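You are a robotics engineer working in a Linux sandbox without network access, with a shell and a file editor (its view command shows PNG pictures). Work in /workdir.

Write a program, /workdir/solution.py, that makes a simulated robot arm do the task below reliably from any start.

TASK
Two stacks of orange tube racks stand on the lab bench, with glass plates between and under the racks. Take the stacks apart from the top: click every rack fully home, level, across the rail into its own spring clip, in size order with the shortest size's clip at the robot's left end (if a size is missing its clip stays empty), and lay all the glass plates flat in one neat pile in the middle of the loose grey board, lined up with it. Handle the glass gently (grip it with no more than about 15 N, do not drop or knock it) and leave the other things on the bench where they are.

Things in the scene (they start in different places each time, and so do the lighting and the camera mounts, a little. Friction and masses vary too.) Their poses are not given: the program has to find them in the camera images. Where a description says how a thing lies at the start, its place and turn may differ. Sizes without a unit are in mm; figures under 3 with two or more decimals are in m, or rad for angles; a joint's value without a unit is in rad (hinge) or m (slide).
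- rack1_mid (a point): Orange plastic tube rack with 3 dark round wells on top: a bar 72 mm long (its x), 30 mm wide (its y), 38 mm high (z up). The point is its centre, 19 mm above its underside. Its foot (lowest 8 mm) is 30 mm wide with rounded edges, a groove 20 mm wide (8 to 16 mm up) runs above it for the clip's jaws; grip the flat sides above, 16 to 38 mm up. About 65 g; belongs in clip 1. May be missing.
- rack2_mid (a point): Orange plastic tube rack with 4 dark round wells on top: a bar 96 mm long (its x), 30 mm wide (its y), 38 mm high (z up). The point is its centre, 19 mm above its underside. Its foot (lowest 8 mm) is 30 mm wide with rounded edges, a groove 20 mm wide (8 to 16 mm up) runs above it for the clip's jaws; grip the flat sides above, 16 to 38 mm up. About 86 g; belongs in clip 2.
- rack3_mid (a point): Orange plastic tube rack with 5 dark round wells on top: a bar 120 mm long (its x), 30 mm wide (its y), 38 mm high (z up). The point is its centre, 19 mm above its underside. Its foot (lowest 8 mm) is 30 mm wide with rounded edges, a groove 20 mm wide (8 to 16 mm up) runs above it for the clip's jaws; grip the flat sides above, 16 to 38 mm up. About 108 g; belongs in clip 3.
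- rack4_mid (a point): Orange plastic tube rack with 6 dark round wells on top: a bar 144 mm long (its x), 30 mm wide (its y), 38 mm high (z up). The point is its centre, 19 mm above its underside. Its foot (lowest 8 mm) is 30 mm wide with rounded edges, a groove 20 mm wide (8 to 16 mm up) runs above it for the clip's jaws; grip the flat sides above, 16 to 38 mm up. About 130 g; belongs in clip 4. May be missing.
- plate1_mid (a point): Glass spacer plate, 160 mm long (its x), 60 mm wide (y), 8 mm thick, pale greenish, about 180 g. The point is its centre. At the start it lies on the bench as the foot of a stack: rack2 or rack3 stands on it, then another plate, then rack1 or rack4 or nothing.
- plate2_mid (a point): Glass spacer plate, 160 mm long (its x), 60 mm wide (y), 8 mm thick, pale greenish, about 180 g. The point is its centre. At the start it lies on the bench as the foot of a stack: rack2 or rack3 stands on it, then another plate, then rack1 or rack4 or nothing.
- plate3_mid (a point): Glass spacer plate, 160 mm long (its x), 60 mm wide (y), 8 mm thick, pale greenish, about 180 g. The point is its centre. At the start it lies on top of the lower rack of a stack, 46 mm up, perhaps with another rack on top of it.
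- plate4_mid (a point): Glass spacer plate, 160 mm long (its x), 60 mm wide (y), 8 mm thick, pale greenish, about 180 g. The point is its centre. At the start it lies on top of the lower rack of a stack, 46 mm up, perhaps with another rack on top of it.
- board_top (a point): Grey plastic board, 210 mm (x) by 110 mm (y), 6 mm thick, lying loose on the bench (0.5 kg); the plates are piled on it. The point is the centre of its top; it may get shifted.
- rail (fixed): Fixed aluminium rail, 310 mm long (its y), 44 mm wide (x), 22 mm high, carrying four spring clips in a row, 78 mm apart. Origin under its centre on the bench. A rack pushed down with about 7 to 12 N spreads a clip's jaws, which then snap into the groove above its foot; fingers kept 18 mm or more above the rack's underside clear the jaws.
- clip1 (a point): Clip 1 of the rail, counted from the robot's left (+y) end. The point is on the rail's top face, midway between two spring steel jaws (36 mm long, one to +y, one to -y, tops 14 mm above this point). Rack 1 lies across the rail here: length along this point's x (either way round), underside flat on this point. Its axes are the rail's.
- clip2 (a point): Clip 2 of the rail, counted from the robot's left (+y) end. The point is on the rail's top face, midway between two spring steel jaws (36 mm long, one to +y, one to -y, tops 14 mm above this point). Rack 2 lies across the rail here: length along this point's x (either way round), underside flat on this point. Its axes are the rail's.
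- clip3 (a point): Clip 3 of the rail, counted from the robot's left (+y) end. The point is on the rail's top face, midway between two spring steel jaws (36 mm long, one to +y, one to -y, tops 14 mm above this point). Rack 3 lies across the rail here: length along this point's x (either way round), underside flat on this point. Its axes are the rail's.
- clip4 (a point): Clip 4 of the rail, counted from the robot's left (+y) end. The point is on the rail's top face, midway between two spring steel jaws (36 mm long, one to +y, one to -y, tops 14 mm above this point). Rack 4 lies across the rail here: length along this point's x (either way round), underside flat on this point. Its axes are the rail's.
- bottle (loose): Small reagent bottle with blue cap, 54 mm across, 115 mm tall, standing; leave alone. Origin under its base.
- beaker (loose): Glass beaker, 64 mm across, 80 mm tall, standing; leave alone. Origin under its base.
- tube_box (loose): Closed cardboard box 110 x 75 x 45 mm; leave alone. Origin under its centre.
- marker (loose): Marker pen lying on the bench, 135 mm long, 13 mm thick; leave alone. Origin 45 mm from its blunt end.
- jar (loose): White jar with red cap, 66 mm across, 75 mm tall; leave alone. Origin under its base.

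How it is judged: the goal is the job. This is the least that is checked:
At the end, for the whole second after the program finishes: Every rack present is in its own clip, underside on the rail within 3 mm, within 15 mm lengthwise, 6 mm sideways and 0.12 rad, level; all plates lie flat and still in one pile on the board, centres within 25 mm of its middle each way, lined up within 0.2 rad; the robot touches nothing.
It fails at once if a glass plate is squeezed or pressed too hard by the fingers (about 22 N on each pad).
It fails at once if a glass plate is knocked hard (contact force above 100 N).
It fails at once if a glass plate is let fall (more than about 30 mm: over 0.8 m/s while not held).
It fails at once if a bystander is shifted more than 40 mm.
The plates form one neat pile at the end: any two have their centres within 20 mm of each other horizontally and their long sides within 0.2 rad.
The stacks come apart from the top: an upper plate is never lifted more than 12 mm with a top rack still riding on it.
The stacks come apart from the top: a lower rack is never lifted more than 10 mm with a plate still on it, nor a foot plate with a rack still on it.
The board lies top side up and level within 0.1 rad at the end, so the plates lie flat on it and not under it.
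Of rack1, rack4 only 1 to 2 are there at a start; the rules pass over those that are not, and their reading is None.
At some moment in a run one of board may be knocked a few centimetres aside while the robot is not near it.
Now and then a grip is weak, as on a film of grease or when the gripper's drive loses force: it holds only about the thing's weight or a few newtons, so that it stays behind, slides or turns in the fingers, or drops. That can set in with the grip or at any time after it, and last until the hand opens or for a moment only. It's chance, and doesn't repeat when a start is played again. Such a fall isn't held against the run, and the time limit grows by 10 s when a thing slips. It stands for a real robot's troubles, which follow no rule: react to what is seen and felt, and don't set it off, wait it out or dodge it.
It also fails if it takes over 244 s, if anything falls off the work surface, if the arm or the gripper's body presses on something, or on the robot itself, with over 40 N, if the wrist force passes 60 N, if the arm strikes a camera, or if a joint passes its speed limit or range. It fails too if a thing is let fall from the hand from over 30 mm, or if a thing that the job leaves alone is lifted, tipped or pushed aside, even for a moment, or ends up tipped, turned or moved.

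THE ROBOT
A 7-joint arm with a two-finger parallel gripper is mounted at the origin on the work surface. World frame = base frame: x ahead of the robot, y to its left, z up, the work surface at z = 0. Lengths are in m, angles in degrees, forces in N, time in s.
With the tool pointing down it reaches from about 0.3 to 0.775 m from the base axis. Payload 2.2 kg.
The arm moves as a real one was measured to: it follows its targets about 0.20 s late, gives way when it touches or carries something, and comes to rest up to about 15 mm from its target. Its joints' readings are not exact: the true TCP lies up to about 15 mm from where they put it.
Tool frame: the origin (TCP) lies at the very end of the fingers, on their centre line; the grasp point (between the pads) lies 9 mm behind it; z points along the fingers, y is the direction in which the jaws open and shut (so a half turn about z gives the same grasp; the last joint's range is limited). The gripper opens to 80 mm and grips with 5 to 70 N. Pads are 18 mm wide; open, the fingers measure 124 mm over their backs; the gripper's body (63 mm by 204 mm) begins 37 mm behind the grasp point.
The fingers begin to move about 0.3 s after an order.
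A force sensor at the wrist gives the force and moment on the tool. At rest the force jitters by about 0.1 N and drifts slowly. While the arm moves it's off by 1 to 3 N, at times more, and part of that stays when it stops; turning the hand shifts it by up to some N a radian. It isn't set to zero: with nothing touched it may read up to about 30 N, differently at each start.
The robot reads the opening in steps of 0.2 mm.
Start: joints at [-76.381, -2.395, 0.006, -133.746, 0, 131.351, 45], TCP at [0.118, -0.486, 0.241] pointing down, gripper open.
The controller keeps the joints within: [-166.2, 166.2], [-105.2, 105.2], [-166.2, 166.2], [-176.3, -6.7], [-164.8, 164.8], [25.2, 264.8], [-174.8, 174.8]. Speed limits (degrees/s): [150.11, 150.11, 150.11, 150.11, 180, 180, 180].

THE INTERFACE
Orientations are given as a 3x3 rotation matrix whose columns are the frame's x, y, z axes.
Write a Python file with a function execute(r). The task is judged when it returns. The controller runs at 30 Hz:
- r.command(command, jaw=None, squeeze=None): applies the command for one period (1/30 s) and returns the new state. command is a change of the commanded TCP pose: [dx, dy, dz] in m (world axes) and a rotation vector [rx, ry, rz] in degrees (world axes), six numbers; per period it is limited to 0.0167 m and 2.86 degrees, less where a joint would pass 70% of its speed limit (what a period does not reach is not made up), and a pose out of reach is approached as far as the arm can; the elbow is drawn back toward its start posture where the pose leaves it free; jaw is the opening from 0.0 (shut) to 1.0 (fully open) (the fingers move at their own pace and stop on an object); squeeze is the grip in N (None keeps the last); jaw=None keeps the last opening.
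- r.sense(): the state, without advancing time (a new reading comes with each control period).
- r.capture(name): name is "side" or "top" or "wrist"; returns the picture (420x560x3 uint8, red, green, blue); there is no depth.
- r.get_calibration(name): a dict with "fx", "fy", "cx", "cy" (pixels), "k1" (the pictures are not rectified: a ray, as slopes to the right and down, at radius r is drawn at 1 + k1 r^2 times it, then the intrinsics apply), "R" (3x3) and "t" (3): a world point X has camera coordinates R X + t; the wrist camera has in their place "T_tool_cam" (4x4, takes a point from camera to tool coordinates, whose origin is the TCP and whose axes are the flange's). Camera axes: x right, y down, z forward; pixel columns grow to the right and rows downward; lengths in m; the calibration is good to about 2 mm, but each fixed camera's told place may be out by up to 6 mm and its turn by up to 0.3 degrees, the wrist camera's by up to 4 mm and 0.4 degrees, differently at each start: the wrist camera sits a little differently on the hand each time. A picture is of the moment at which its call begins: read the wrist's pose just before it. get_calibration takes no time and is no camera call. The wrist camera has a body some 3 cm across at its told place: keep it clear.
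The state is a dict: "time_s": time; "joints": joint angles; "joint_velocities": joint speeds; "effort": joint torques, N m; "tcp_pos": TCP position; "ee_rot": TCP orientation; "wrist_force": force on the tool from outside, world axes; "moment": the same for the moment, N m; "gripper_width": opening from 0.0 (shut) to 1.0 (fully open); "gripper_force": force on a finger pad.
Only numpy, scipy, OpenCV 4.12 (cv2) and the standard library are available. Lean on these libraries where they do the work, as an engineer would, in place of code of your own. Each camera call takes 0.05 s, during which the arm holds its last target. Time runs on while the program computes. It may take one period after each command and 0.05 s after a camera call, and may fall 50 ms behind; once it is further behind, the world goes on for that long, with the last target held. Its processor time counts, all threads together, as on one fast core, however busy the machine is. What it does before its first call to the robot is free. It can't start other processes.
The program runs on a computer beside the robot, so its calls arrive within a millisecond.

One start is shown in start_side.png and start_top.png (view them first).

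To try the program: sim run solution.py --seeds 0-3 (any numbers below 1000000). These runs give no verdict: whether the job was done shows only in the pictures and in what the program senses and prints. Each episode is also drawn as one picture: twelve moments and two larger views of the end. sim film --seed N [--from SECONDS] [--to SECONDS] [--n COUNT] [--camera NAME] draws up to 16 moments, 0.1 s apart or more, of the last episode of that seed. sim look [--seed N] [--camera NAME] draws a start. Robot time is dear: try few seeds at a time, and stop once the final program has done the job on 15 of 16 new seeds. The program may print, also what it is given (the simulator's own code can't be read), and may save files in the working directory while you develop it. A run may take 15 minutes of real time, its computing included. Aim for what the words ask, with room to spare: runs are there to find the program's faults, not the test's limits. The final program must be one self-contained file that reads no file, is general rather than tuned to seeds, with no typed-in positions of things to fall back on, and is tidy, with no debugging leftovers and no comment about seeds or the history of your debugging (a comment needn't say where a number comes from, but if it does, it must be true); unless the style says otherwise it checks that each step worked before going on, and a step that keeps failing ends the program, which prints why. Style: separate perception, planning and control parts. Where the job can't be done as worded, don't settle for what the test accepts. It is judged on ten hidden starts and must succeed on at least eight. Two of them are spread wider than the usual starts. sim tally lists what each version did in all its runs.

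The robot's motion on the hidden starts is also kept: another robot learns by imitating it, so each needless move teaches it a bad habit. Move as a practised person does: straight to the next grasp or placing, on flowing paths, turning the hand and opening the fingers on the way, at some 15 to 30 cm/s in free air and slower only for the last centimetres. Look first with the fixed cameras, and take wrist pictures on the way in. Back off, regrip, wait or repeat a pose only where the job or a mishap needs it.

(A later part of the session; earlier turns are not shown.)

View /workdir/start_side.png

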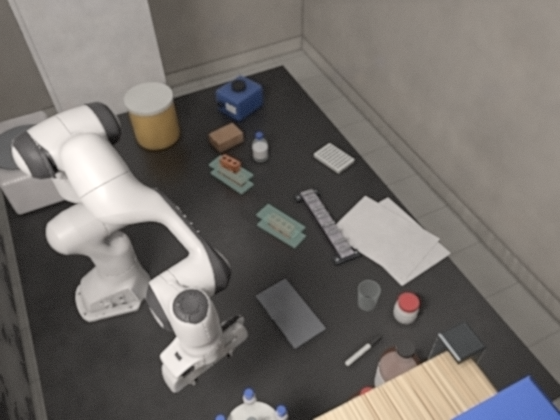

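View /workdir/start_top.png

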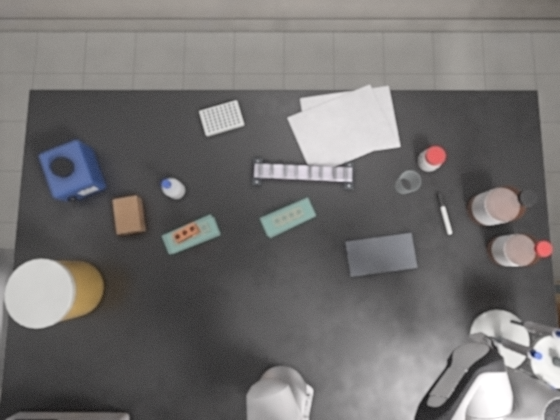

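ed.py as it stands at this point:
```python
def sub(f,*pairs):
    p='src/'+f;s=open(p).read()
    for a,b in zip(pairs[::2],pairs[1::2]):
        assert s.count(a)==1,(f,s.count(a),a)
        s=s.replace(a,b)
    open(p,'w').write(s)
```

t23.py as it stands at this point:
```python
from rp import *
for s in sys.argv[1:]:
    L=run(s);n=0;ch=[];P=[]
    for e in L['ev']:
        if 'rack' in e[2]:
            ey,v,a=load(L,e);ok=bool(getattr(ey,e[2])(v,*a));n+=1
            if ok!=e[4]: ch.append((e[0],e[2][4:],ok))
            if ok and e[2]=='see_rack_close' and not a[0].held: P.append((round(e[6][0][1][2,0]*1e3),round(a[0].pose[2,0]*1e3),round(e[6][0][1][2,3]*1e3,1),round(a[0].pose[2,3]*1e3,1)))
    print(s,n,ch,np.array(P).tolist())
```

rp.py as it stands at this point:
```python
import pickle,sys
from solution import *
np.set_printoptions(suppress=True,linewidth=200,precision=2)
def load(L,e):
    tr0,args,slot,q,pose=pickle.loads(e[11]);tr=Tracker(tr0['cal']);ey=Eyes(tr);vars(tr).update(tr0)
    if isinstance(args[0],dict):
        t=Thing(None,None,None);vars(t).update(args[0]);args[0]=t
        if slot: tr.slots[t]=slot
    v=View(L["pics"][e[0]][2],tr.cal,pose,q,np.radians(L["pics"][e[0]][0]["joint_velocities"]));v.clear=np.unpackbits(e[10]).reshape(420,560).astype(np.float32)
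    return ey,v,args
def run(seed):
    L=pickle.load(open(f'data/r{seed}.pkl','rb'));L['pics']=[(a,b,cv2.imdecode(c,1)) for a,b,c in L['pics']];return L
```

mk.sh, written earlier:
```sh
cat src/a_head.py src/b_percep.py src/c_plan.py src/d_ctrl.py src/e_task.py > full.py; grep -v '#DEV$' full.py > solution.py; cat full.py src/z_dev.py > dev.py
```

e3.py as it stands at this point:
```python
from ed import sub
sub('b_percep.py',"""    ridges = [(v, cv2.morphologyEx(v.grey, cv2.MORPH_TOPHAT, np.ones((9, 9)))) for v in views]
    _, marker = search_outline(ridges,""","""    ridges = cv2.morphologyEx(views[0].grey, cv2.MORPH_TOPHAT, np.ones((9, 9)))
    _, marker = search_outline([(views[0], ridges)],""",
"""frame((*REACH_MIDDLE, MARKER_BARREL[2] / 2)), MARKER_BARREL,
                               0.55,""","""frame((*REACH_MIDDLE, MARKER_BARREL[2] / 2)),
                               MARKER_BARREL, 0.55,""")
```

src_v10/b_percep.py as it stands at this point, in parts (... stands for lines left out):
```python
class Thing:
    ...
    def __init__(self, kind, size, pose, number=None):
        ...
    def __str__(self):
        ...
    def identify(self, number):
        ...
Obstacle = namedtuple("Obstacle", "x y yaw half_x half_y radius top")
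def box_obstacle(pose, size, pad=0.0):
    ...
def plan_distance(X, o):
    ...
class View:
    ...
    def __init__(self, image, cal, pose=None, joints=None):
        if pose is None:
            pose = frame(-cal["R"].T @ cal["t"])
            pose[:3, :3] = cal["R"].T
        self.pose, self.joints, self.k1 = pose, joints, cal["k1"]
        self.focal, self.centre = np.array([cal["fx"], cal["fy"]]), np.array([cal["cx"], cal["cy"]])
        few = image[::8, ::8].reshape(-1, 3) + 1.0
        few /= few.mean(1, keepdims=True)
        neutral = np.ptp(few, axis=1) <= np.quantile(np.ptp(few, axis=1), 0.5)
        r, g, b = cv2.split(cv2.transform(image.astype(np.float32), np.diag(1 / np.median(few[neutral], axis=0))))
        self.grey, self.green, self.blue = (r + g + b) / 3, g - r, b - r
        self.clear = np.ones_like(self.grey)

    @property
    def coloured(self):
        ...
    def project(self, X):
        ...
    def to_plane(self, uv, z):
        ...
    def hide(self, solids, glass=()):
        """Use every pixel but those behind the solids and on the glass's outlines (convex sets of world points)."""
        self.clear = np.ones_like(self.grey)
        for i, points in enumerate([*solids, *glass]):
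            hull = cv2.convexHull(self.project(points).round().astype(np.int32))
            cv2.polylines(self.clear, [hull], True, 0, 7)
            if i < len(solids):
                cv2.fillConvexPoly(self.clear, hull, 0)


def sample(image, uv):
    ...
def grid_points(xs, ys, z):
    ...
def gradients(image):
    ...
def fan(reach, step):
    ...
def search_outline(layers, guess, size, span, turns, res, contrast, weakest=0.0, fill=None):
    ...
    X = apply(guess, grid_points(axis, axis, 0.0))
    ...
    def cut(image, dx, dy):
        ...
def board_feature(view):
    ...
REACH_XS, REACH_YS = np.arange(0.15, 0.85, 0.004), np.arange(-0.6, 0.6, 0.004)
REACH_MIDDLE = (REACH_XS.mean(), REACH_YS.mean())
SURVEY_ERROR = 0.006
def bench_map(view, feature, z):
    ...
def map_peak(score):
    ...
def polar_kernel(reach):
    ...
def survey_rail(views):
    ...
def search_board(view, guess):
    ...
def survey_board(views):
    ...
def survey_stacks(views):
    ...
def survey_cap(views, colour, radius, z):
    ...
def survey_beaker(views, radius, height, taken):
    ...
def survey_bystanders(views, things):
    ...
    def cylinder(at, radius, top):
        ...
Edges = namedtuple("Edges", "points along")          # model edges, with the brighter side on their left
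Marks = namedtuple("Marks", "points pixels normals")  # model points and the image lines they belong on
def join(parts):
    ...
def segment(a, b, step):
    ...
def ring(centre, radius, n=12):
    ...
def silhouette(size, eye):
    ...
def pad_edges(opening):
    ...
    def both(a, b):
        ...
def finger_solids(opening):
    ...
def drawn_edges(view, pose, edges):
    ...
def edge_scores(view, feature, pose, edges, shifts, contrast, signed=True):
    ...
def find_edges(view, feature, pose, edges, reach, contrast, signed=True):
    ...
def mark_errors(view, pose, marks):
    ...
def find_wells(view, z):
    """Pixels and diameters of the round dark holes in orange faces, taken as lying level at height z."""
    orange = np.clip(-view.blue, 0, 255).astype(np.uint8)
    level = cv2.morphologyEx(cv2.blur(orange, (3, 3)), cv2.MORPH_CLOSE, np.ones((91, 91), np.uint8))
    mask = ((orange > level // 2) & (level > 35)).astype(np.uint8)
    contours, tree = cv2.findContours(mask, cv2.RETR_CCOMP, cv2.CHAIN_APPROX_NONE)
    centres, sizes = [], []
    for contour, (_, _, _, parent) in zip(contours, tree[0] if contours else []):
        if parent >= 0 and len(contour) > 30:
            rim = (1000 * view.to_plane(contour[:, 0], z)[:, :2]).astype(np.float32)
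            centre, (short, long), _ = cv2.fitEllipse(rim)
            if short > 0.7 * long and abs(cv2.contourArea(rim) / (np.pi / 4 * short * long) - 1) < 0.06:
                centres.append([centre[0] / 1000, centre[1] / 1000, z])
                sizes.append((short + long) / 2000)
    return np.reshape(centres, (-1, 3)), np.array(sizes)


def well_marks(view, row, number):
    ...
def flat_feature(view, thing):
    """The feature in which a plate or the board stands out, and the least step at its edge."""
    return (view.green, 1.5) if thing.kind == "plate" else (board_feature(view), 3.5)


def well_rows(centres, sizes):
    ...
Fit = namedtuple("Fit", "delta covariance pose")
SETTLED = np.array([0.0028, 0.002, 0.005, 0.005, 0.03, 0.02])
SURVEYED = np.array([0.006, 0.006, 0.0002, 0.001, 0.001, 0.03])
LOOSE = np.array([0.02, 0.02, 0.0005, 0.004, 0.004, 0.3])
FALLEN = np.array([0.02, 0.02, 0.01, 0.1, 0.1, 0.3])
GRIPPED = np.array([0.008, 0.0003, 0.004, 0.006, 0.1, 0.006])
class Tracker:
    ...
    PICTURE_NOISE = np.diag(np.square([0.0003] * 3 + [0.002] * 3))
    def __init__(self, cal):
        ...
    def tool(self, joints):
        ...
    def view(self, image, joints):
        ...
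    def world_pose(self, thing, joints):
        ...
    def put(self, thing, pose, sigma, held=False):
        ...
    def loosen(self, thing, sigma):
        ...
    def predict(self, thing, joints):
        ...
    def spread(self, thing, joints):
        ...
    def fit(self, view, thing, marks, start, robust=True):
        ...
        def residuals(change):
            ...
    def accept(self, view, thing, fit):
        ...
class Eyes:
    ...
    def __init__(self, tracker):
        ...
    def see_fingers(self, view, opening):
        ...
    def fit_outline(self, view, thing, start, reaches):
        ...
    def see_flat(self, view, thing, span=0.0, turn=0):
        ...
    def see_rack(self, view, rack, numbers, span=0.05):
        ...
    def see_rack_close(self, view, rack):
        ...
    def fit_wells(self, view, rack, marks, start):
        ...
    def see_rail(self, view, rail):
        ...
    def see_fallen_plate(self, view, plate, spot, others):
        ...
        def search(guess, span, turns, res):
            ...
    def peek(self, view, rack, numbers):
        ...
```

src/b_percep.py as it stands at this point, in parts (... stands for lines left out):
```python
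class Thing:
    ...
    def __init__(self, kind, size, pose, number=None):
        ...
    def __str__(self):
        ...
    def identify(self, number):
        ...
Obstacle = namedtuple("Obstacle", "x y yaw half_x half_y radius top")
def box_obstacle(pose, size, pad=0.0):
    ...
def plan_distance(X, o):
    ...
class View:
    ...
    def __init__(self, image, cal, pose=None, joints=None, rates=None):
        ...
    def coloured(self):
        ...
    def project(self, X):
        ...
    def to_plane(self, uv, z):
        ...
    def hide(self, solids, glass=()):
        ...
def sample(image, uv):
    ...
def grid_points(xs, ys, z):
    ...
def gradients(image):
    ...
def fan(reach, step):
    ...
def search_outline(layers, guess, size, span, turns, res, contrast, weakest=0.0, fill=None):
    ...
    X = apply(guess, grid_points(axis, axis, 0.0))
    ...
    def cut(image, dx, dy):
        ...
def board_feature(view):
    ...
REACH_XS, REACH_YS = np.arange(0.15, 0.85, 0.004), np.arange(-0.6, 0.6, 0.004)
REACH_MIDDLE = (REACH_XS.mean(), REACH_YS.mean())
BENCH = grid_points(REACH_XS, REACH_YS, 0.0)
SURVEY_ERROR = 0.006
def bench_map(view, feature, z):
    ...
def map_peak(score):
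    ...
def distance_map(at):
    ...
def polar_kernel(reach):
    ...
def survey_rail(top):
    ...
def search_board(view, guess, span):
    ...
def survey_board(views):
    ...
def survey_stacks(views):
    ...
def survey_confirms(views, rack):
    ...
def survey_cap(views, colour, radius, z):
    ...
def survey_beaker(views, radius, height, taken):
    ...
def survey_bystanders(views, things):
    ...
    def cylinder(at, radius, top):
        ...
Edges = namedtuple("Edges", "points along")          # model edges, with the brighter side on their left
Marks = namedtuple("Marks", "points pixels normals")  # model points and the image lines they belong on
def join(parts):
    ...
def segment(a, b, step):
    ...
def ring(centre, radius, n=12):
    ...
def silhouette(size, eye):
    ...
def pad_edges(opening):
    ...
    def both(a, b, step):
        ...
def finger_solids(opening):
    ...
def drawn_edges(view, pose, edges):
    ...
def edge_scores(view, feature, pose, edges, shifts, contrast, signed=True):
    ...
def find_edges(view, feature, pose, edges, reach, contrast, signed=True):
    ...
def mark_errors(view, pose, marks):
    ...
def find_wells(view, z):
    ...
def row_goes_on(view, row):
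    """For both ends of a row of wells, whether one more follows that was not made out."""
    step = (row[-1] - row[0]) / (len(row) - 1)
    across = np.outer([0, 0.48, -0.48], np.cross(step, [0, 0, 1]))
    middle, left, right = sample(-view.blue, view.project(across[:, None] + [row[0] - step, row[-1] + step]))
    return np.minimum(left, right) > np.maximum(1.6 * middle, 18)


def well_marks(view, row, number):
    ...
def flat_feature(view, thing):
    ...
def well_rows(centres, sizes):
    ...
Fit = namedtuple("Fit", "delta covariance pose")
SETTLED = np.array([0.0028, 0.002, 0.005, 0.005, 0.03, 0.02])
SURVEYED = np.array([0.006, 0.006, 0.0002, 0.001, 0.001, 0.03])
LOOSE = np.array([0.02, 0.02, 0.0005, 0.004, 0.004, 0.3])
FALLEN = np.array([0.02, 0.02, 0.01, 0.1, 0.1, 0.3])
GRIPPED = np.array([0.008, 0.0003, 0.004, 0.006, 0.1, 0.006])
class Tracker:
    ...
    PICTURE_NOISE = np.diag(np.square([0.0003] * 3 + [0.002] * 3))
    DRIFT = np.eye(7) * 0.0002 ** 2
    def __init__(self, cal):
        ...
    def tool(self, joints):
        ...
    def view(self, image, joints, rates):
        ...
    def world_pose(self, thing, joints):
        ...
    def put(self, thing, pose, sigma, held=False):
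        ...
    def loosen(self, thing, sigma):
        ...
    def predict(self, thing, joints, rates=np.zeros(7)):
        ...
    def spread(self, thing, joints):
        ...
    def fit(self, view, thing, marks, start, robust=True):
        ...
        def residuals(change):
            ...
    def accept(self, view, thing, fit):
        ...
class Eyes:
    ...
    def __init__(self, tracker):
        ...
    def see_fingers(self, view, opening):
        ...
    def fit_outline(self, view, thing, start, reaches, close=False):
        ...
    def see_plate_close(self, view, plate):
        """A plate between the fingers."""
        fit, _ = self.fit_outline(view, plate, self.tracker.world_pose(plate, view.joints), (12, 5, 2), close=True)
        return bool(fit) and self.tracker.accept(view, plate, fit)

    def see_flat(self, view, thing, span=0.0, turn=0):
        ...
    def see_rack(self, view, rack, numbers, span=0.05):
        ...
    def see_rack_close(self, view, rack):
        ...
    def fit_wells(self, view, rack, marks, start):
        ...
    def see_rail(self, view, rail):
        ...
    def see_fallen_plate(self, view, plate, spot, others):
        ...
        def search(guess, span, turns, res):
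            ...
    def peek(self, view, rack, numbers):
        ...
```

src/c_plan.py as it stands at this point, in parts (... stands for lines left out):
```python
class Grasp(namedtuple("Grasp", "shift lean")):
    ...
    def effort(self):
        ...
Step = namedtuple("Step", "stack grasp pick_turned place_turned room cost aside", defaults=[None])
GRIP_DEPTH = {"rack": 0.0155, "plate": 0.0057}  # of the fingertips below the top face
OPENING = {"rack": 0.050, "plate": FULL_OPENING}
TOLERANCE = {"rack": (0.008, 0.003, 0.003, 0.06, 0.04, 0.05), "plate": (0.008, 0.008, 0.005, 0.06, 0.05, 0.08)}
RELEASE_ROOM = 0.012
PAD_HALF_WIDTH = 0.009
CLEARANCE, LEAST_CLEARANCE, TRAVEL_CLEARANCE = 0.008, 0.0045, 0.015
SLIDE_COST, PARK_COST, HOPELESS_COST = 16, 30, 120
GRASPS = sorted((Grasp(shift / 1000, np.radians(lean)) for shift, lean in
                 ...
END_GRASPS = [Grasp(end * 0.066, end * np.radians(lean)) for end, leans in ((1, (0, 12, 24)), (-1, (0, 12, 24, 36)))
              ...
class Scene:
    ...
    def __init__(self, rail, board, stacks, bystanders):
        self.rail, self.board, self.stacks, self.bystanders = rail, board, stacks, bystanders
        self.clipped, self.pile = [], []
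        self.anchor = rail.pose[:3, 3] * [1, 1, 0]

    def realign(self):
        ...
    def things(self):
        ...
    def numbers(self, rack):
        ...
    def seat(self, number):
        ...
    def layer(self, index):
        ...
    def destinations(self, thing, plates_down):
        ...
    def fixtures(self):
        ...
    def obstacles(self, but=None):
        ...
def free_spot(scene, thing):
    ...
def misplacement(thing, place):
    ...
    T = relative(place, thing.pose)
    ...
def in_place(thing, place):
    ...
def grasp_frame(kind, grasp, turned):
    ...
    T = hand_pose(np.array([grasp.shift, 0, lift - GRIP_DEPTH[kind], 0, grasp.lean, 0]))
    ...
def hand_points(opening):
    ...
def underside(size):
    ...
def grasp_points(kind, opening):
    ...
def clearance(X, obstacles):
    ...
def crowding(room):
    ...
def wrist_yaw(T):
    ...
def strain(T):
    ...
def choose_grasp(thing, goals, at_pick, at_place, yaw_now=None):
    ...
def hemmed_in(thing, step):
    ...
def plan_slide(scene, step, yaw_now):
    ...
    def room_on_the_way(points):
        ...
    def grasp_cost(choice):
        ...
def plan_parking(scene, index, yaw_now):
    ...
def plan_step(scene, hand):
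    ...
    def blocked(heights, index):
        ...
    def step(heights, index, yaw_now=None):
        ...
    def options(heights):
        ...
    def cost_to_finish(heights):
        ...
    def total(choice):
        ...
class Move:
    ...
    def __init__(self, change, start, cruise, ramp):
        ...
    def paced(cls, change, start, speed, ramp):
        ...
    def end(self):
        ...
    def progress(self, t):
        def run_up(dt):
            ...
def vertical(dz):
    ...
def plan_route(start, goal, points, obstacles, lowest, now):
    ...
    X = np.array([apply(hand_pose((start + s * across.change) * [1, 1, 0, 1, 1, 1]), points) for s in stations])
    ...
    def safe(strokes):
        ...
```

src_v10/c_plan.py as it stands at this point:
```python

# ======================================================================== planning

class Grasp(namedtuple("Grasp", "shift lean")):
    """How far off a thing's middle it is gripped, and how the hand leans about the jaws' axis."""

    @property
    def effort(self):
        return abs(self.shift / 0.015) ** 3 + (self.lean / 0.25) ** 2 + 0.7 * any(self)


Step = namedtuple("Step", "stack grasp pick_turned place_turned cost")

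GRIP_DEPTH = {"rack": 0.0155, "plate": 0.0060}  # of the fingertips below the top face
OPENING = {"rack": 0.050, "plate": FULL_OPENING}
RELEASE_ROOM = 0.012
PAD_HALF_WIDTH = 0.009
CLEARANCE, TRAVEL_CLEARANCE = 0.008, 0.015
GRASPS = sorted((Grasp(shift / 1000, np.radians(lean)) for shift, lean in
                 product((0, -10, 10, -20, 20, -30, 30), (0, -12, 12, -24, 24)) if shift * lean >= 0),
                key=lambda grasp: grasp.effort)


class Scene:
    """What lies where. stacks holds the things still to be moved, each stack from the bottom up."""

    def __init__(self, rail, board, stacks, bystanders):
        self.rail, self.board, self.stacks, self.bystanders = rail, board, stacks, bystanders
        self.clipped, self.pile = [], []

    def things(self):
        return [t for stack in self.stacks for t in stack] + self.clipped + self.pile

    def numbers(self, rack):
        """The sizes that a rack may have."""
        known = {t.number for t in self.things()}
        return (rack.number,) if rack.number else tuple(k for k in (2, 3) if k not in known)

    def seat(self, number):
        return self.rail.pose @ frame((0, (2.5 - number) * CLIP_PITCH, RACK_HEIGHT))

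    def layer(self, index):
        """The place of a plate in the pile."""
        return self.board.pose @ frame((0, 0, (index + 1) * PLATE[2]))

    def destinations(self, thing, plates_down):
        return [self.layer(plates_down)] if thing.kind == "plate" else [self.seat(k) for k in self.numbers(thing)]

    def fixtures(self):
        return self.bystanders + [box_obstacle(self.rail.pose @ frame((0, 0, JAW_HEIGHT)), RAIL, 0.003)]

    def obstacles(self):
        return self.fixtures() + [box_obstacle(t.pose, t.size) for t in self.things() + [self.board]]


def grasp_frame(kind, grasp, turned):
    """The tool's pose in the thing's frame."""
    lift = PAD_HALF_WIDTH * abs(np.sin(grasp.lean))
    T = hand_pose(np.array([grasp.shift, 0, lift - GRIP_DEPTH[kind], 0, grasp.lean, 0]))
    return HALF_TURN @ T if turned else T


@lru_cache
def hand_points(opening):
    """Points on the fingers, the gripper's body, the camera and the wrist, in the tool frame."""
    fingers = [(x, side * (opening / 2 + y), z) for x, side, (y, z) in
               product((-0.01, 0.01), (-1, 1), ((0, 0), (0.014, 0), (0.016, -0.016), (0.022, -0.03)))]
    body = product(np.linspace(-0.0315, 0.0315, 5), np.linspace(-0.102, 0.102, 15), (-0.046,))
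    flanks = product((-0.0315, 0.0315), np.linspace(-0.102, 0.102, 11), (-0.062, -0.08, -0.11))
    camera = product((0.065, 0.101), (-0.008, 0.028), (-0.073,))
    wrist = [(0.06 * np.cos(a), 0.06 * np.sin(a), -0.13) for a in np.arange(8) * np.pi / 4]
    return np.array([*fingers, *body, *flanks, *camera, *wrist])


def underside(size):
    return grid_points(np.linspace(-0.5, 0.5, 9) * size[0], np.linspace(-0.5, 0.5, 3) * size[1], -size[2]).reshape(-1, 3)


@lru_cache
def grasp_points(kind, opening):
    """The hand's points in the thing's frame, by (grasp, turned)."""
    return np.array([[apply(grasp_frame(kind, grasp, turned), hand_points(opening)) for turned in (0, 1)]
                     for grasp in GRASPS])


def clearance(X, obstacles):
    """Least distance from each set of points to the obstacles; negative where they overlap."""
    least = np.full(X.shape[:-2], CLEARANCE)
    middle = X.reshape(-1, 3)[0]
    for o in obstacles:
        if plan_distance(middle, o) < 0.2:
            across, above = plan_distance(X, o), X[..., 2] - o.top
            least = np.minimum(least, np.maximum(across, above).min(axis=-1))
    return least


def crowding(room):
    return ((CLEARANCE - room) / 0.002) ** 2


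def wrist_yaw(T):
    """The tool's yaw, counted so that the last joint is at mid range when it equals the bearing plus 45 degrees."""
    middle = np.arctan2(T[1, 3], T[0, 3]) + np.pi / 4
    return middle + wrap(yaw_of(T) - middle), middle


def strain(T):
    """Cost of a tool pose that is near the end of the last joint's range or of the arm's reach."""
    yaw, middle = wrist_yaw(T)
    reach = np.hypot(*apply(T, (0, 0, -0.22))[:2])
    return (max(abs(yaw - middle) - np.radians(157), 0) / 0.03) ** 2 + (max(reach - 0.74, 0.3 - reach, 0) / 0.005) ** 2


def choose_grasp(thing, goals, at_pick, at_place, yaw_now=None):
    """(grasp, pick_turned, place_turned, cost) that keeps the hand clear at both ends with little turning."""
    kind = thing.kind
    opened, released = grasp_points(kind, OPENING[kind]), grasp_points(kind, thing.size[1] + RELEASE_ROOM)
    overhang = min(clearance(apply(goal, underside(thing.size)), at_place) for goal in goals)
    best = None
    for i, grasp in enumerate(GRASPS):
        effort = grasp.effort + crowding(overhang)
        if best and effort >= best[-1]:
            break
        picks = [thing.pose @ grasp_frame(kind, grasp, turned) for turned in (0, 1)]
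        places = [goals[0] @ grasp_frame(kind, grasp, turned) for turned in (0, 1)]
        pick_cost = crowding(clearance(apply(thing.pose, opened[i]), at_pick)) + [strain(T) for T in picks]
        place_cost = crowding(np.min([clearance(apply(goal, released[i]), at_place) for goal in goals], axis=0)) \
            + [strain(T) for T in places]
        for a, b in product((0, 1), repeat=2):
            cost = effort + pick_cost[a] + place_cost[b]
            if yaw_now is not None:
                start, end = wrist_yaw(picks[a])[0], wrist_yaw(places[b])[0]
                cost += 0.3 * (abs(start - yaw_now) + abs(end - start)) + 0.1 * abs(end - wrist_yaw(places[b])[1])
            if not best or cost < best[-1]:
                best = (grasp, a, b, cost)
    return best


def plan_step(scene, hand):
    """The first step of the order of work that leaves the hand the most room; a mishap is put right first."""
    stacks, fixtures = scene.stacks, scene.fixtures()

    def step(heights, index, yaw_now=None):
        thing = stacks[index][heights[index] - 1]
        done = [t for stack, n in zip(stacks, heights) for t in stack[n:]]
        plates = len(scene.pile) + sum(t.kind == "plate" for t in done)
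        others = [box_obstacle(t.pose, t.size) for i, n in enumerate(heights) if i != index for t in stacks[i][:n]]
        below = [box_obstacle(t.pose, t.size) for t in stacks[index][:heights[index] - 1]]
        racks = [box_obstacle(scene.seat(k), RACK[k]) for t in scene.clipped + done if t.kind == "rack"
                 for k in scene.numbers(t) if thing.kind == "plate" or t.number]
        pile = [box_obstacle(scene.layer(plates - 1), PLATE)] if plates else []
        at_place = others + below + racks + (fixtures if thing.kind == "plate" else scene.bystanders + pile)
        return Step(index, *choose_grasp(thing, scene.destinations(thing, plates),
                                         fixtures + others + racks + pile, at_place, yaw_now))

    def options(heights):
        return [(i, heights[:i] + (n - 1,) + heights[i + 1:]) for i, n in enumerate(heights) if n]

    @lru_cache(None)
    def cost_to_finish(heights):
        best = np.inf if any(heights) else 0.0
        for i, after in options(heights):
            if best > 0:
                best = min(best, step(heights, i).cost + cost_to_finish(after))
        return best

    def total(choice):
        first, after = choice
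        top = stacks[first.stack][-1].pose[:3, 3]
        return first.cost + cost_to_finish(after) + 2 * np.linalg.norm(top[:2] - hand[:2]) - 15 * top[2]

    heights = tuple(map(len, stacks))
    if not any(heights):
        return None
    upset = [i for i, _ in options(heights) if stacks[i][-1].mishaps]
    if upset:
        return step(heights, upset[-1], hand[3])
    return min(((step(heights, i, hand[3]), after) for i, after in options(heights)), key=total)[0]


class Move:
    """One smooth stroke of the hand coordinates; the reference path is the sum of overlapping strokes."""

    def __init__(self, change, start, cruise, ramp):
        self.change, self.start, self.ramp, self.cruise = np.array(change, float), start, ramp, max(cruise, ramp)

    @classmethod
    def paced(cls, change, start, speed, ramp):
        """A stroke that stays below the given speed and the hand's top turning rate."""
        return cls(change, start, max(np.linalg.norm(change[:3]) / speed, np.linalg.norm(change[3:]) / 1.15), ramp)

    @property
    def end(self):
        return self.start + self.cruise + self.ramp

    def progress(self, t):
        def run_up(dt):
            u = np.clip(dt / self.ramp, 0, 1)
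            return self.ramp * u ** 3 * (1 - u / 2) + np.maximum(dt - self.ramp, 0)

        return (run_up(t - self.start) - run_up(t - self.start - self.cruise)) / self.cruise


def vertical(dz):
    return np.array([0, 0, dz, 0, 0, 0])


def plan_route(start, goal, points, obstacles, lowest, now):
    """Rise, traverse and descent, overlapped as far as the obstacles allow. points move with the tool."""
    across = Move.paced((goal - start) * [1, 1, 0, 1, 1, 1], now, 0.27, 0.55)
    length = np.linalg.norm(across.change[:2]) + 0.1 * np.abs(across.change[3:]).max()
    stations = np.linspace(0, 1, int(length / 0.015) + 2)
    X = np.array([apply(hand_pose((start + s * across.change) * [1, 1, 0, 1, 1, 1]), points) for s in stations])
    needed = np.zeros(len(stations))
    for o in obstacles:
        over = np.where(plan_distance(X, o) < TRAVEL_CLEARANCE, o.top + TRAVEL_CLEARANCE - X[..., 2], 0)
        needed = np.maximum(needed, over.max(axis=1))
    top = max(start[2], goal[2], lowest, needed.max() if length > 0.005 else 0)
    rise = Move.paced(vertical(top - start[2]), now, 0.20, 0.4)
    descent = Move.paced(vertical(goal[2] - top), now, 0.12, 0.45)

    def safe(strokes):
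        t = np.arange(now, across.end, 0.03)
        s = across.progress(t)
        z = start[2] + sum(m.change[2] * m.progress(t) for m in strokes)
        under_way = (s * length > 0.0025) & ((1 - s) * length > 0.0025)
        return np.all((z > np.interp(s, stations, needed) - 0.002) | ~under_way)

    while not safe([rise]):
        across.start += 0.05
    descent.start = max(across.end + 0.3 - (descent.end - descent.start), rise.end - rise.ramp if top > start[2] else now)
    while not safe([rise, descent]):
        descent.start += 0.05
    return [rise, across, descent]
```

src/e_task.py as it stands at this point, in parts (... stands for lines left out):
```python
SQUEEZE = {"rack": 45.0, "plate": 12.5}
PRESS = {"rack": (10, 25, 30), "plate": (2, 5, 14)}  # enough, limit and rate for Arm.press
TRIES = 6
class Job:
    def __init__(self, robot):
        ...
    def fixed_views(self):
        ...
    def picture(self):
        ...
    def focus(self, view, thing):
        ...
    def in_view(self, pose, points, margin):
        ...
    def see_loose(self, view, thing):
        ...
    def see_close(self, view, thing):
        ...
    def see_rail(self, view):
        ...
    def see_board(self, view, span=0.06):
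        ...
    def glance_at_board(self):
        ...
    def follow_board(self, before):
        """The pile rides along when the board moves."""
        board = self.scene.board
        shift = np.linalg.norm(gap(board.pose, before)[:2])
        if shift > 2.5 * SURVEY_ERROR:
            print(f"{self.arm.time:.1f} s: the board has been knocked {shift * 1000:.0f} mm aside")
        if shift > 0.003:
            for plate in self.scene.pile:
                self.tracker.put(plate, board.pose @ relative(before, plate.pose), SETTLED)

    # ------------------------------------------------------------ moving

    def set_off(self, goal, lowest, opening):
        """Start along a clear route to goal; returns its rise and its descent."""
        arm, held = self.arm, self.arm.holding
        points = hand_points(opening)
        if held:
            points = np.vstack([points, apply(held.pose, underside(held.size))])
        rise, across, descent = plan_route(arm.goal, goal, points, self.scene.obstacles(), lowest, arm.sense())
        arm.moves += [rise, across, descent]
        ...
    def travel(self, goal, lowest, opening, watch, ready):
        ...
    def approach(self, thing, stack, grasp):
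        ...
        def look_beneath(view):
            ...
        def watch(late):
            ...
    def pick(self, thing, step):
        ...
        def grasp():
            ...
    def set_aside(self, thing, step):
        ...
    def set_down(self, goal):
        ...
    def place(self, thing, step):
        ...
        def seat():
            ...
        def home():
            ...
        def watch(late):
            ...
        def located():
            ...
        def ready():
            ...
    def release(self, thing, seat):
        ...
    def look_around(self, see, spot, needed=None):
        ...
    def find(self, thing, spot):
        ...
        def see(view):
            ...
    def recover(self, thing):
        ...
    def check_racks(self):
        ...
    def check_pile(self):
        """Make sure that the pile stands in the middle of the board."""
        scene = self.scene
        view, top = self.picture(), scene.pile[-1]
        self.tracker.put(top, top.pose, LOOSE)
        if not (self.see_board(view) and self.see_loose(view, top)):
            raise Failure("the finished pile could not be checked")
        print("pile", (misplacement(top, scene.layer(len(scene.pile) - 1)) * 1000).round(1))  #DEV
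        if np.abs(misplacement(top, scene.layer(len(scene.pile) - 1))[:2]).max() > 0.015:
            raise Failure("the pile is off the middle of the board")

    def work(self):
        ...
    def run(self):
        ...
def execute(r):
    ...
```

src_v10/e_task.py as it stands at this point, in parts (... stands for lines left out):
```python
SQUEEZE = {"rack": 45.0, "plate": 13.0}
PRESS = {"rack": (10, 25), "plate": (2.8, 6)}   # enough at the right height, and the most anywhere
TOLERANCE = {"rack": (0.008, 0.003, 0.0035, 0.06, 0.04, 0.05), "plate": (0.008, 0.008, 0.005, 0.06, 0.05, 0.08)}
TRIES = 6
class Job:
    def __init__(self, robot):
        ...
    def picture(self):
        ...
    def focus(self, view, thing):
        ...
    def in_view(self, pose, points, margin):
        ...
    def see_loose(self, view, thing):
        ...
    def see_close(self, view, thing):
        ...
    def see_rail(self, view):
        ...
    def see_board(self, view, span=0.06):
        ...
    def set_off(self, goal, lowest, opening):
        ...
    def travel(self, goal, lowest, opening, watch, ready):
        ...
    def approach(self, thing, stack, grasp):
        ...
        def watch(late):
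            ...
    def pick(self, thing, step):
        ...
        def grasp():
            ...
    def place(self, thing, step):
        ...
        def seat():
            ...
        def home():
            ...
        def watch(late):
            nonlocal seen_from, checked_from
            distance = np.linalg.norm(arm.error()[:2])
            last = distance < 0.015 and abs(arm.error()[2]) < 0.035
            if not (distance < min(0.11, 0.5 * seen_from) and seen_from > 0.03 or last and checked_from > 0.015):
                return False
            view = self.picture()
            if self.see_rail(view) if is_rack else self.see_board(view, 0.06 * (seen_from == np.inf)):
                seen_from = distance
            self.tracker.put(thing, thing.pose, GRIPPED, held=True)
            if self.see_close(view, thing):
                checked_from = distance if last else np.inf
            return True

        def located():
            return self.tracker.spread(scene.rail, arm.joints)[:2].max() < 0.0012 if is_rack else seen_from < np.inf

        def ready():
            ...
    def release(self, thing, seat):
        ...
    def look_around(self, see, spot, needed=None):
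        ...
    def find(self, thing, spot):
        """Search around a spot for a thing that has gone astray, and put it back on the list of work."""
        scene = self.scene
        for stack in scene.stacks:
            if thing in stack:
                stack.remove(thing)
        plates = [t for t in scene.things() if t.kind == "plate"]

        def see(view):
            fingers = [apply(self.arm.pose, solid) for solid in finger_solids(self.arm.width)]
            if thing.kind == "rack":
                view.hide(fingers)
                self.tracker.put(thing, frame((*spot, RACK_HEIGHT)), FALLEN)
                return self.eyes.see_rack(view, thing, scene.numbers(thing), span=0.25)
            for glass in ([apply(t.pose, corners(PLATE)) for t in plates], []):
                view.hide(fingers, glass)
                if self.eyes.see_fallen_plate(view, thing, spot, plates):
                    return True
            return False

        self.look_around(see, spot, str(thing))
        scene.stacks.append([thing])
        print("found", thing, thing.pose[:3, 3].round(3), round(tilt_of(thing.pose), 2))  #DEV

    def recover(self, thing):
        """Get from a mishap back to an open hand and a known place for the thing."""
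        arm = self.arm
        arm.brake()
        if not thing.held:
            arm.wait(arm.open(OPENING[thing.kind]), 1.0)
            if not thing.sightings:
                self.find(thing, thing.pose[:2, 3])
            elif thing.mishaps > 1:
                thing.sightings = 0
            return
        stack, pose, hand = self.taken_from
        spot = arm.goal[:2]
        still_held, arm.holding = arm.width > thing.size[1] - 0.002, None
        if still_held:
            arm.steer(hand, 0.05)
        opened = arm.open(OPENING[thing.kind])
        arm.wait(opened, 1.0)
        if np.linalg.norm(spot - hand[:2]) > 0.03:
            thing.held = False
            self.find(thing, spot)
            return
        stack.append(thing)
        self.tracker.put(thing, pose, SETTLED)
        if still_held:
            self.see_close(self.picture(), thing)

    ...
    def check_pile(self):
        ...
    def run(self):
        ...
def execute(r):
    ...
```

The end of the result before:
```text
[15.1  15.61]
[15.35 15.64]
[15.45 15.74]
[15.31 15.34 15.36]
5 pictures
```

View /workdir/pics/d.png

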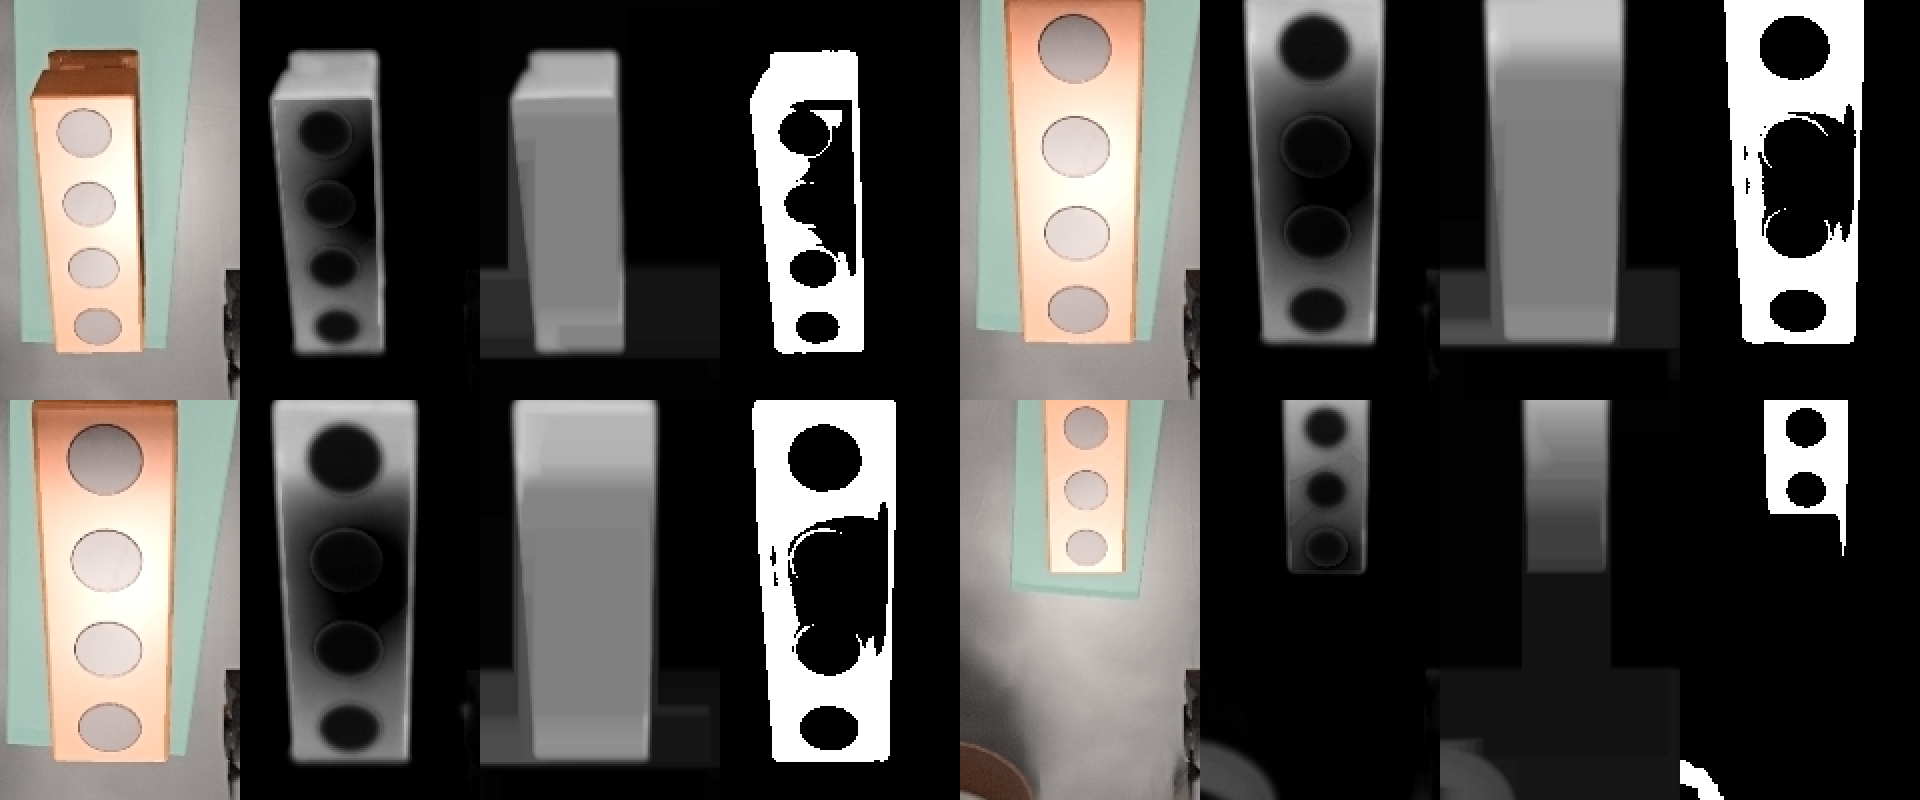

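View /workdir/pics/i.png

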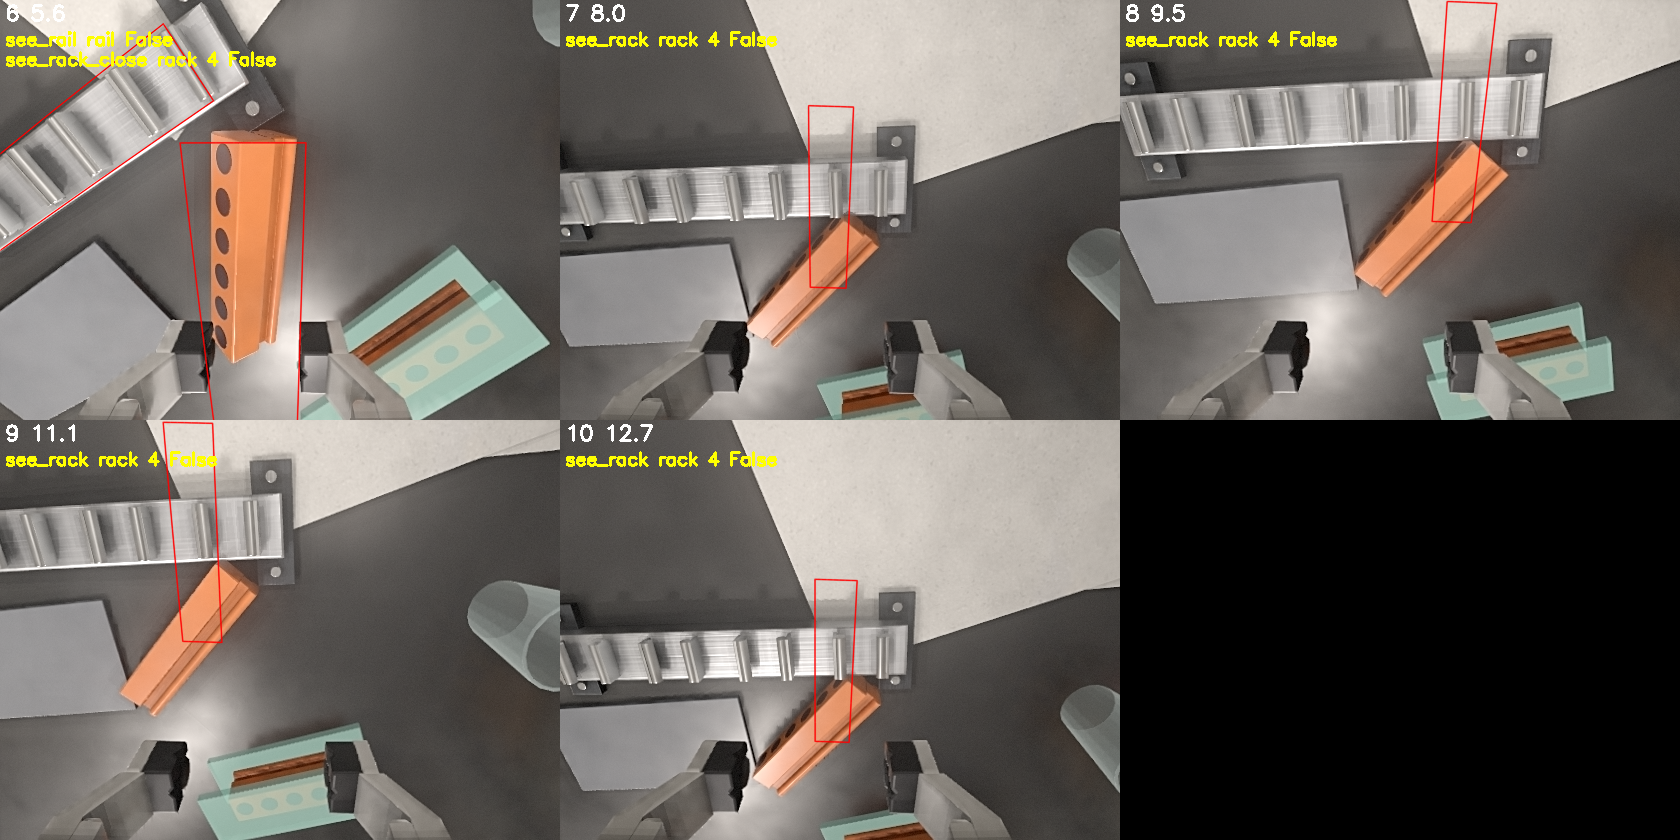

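```bash
cd /workdir && cat > e13.py <<'E'
from ed import sub
sub('b_percep.py',
"        self.clear = np.ones_like(self.grey)\n\n    @property\n    def coloured",
'''        self.red, self.clear = image[..., 0], np.ones_like(self.grey)

    @property
    def orange(self):
        """High on orange plastic, even where glare burns it out to white."""
        return 3.0 * cv2.subtract(self.red, 238) - self.blue

    @property
    def coloured''',
"orange = np.clip(-view.blue, 0, 255)","orange = np.clip(view.orange, 0, 255)",
"sample(-view.blue, view.project(across","sample(view.orange, view.project(across",
'''    """The feature in which a plate or the board stands out, and the least step at its edge."""
    return (view.green, 1.5) if thing.kind == "plate" else (board_feature(view), 3.5)
''','''    """The feature in which a thing's outline stands out, and the least step at its edge."""
    if thing.kind == "board":
        return board_feature(view), 3.5
    return (view.green, 1.5) if thing.kind == "plate" else (-view.blue, 6)
''',
'''        fit, _ = self.fit_outline(view, plate, self.tracker.world_pose(plate, view.joints), (12, 5, 2), close=True)
''','''        reaches = (12, 5, 2) if plate.held else (4, 2)
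        fit, _ = self.fit_outline(view, plate, self.tracker.world_pose(plate, view.joints), reaches, close=True)
''',
"    def peek(",'''    def see_toppled_rack(self, view, rack, spot):
        """A rack on its side anywhere around a spot. Its frame is given the y axis that points to the wells."""
        score, start = search_outline([(view, -view.blue)], frame((*spot, rack.size[2])), rack.size,
                                      0.16, fan(90, 4), 0.003, 15, weakest=0.3, fill=50)
        self.tracker.put(rack, start, FALLEN * [1, 1, 0.5, 0.2, 1, 1])
        fit = score > 0.6 and self.fit_outline(view, rack, start, (10, 6, 3, 2))[0]
        if not fit:
            return False
        face = grid_points(np.linspace(-0.4, 0.4, 40) * rack.size[0], np.linspace(-0.014, 0.014, 57), 0.0)
        profile = np.log(sample(view.grey, view.project(apply(fit.pose, face))).mean(axis=1))
        right, left = (np.abs(np.diff(half, 2)).sum() for half in (profile[:29], profile[28:]))
        view.groove = (right, left)  #DEV
        if max(left, right) < 2 * min(left, right) or not self.tracker.accept(view, rack, fit):
            return False
        if left > right:  # the groove lies on the side of the foot
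            self.tracker.put(rack, rack.pose @ HALF_TURN, SETTLED)
        return True

    def peek(''')
sub('c_plan.py',
"        self.anchor = rail.pose[:3, 3] * [1, 1, 0]\n","        self.anchor = rail.pose[:3, 3] * [1, 1, 0]\n        self.pile_offset = np.zeros(2)  # from the middle of the board\n",
"frame((0, 0, (index + 1) * PLATE[2]))","frame((*self.pile_offset, (index + 1) * PLATE[2]))",
"    wrist = [(0.06 * np.cos(a), 0.06 * np.sin(a), -0.13) for a in np.arange(8) * np.pi / 4]\n",
"    wrist = [(r * np.cos(a), r * np.sin(a), z) for r, z in ((0.06, -0.13), (0.1, -0.2)) for a in np.arange(8) * np.pi / 4]\n",
"def plan_step(scene, hand):",'''def plan_righting(scene, toppled):
    """How to get a rack from its side onto its foot, by way of standing it on one end.

    Returns a (thing, tool pose to grip at, tool pose to let go at) for each of the two quarter turns.
    """
    length, lean = toppled.size[0], np.pi / 4
    obstacles, hand = scene.obstacles(but=toppled), hand_points(FULL_OPENING)
    spot = free_spot(scene, toppled)

    def lying(z):
        return hand_pose(np.array([0.02 - length / 2, 0, z, 0, -lean, 0]))

    def on_end(x):
        return hand_pose(np.array([x, 0, length - 0.02, 0, lean, 0]))

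    def cost(tools):
        return sum(crowding(clearance(apply(T, hand), obstacles)) + strain(T) + np.subtract(*wrist_yaw(T)) ** 2
                   for T in tools)

    def poses(side, yaw):
        first, second = frame(spot, yaw - side * np.pi / 2), frame(spot, yaw)
        return (toppled.pose @ frame((0, 0, 0), np.pi * (side < 0)) @ lying(-toppled.size[2] / 2), first @ on_end(0),
                second @ on_end(0.003), second @ lying(RACK_HEIGHT / 2 + 0.003))

    side, yaw = min(product((1, -1), fan(180, 15)), key=lambda choice: cost(poses(*choice)))
    tools = poses(side, yaw)
    if cost(tools) > HOPELESS_COST:
        raise Failure("the hand has no room to right a toppled rack")
    upended = Thing("upended rack", toppled.size[[1, 2, 0]], frame(spot + [0, 0, length], yaw))
    return [(toppled, *tools[:2]), (upended, *tools[2:])]


def plan_step(scene, hand):''',
"    needed = np.zeros(len(stations))\n","    needed = -X[..., 2].min(axis=1)\n")
sub('e_task.py',
"""        if shift > 0.003:
            for plate in self.scene.pile:
                self.tracker.put(plate, board.pose @ relative(before, plate.pose), SETTLED)
""","""        if shift > 0.003:
            for plate in self.scene.pile:
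                self.tracker.put(plate, board.pose @ relative(before, plate.pose), SETTLED)

    def see_pile(self, view):
        \"\"\"Where the pile has slid to on a knocked board; the next plates follow it part or all of the way.\"\"\"
        scene, top = self.scene, self.scene.pile[-1]
        pile = Thing("plate", PLATE * [1, 1, len(scene.pile)], top.pose)
        self.tracker.put(pile, top.pose, SURVEYED)
        if self.eyes.see_flat(self.focus(view, pile), pile, 0.021, 5):
            top.sightings += 1
            scene.pile_offset = np.clip(relative(scene.board.pose, pile.pose)[:2, 3], -0.012, 0.012)
            print("pile slid", relative(scene.board.pose, pile.pose)[:2, 3] * 1000)  #DEV
""",
"""                seen_from = distance
            self.tracker.put(thing""","""                seen_from = distance
                if not is_rack and scene.pile and not scene.pile[-1].sightings:
                    self.see_pile(view)
            self.tracker.put(thing""",
"if is_rack else seen_from < np.inf\n","if is_rack else seen_from < np.inf or not far\n",
"""        plates = [t for t in scene.things() if t.kind == "plate"]

        def see(view):
            fingers = [apply(self.arm.pose, solid) for solid in finger_solids(self.arm.width)]
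            if thing.kind == "rack":
                view.hide(fingers + [apply(t.pose, corners(t.size)) for t in scene.things() if t.kind == "rack"])
                self.tracker.put(thing, frame((*spot, RACK_HEIGHT)), FALLEN)
                return self.eyes.see_rack(view, thing, scene.numbers(thing), span=0.25)
            for glass in ([apply(t.pose, corners(PLATE)) for t in plates], []):
                view.hide(fingers, glass)
                if self.eyes.see_fallen_plate(view, thing, spot, plates):
                    return True
            return False

        self.look_around(see, spot, str(thing))
        scene.stacks.append([thing])
        print("found", thing, thing.pose[:3, 3].round(3), round(tilt_of(thing.pose), 2))  #DEV
""","""        alike = [t for t in scene.things() if t.kind == thing.kind]
        boxes = [apply(t.pose, corners(t.size)) for t in alike]
        toppled = Thing("toppled rack", thing.size[[0, 2, 1]], thing.pose)

        def see(view):
            fingers = [apply(self.arm.pose, solid) for solid in finger_solids(self.arm.width)]
            if thing.kind == "rack":
                view.hide(fingers + boxes)
                self.tracker.put(thing, frame((*spot, RACK_HEIGHT)), FALLEN)
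                return self.eyes.see_rack(view, thing, scene.numbers(thing), span=0.25) \\
                    or self.eyes.see_toppled_rack(view, toppled, spot)
            for glass in (boxes, []):
                view.hide(fingers, glass)
                if self.eyes.see_fallen_plate(view, thing, spot, alike):
                    return True
            return False

        for _ in range(TRIES):
            self.look_around(see, spot, str(thing))
            if thing.sightings:
                scene.stacks.append([thing])
                print("found", thing, thing.pose[:3, 3].round(3), round(tilt_of(thing.pose), 2))  #DEV
                return
            print(f"{self.arm.time:.1f} s: {thing} lies on its side")
            spot = self.right(toppled)
        raise Failure(f"{thing} could not be put on its foot")

    def right(self, toppled):
        \"\"\"Try to put a toppled rack on its foot; returns the spot at which to look for it.\"\"\"
        arm, stacks = self.arm, self.scene.stacks
        for thing, *tools in plan_righting(self.scene, toppled):
            grip, let_go = (hand_coordinates(T, wrist_yaw(T)[0]) for T in tools)
            stacks.append([thing])
            self.set_off(grip + vertical(0.035), 0, FULL_OPENING)
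            stacks.pop()
            arm.open(thing.size[1] + 0.025)
            arm.finish()
            try:
                arm.lower(grip, 0.05)
                arm.grip(thing, SQUEEZE["rack"])
                self.tracker.put(thing, relative(arm.pose, thing.pose), GRIPPED, held=True)
                self.set_down(let_go)
            except Mishap as trouble:
                print(f"{arm.time:.1f} s: {trouble}")
                arm.brake()
                arm.wait(arm.open(FULL_OPENING), 1.0)
                break
            arm.wait(arm.open(thing.size[1] + 0.025), 1.0)
        return apply(arm.pose, (0.04, 0, 0))[:2]
""",
"        spot = arm.goal[:2]\n","        spot = arm.pose[:2, 3]\n",
"""        print("pile", (misplacement(top, scene.layer(len(scene.pile) - 1)) * 1000).round(1))  #DEV
        if np.abs(misplacement(top, scene.layer(len(scene.pile) - 1))[:2]).max() > 0.015:
""","""        print("pile", (misplacement(top, scene.board.pose) * 1000).round(1))  #DEV
        if np.abs(misplacement(top, scene.board.pose)[:2]).max() > 0.018:
""")
E
python3 e13.py; sh mk.sh; python3 t23.py 220 102 100 101 6 33; python3 - <<'E'
from rp import *
import full
L=run(903)
for e in L['ev']:
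    if e[1]>7 and e[2]=='see_rack':
        ey,v,a=load(L,e);t=Thing('toppled rack',RACK[4][[0,2,1]],np.eye(4));ok=full.Eyes.see_toppled_rack(ey,v,t,(.6,-.12));print(e[0],ok,getattr(v,'groove',None),t.pose[:3,3]*1e3,t.pose[:3,1],t.pose[:3,2])
E
```

```text
220 51 [(78, 'rack', True), (79, 'rack', True), (80, 'rack', True), (81, 'rack', True), (82, 'rack', True), (83, 'rack', True), (84, 'rack', True), (85, 'rack', True), (86, 'rack', True), (87, 'rack', True), (90, 'rack', True), (91, 'rack', True), (92, 'rack', True), (93, 'rack', True), (94, 'rack', True), (95, 'rack', True), (96, 'rack', True), (97, 'rack', True), (98, 'rack', True)] [[7.0, 12.0, 40.2, 40.0], [-8.0, -12.0, 60.0, 60.5], [1.0, 1.0, 61.0, 61.0], [-5.0, -5.0, 60.3, 60.3], [-3.0, -3.0, 61.1, 61.1]]
102 31 [(11, 'rack', False), (14, 'rack_close', True), (16, 'rack_close', True), (30, 'rack', True), (54, 'rack', True)] [[3.0, 3.0, 60.1, 60.0], [-30.0, 4.0, 61.0, 60.5], [-23.0, -15.0, 61.3, 61.3]]
100 30 [(56, 'rack', True)] [[1.0, -3.0, 61.0, 61.1], [8.0, 5.0, 92.8, 93.1], [8.0, 6.0, 92.7, 92.9], [-1.0, -2.0, 61.4, 61.4], [-1.0, -5.0, 60.6, 60.5], [-12.0, -6.0, 60.9, 60.6]]
101 24 [(46, 'rack', False)] [[-7.0, -3.0, 59.8, 59.8], [-7.0, -2.0, 61.4, 61.2], [8.0, -1.0, 59.8, 60.0]]
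6 21 [(36, 'rack_close', True), (37, 'rack_close', True)] [[0.0, -4.0, 59.5, 59.4], [8.0, -6.0, 59.9, 59.6], [-1.0, -2.0, 59.3, 59.3]]
33 24 [(50, 'rack_close', True), (51, 'rack_close', True)] [[-3.0, -1.0, 91.9, 92.7], [3.0, -12.0, 92.0, 92.9], [-5.0, -12.0, 59.7, 59.8], [6.0, 1.0, 60.6, 60.6], [14.0, 2.0, 60.9, 60.7]]
7 True (np.float32(0.76479673), np.float32(0.0108270645)) [592.3  -88.91  26.61] [ 0.61  0.79 -0.01] [-0.01  0.03  1.  ]
8 True (np.float32(0.6985321), np.float32(0.018178463)) [595.41 -89.25  29.15] [ 0.62  0.79 -0.01] [0.   0.01 1.  ]
9 True (np.float32(1.0123124), np.float32(0.015118599)) [593.59 -89.94  28.04] [ 0.62  0.78 -0.  ] [-0.    0.01  1.  ]
10 True (np.float32(0.7370868), np.float32(0.01322031)) [590.32 -89.3   26.52] [ 0.62  0.78 -0.01] [0. 0. 1.]
```

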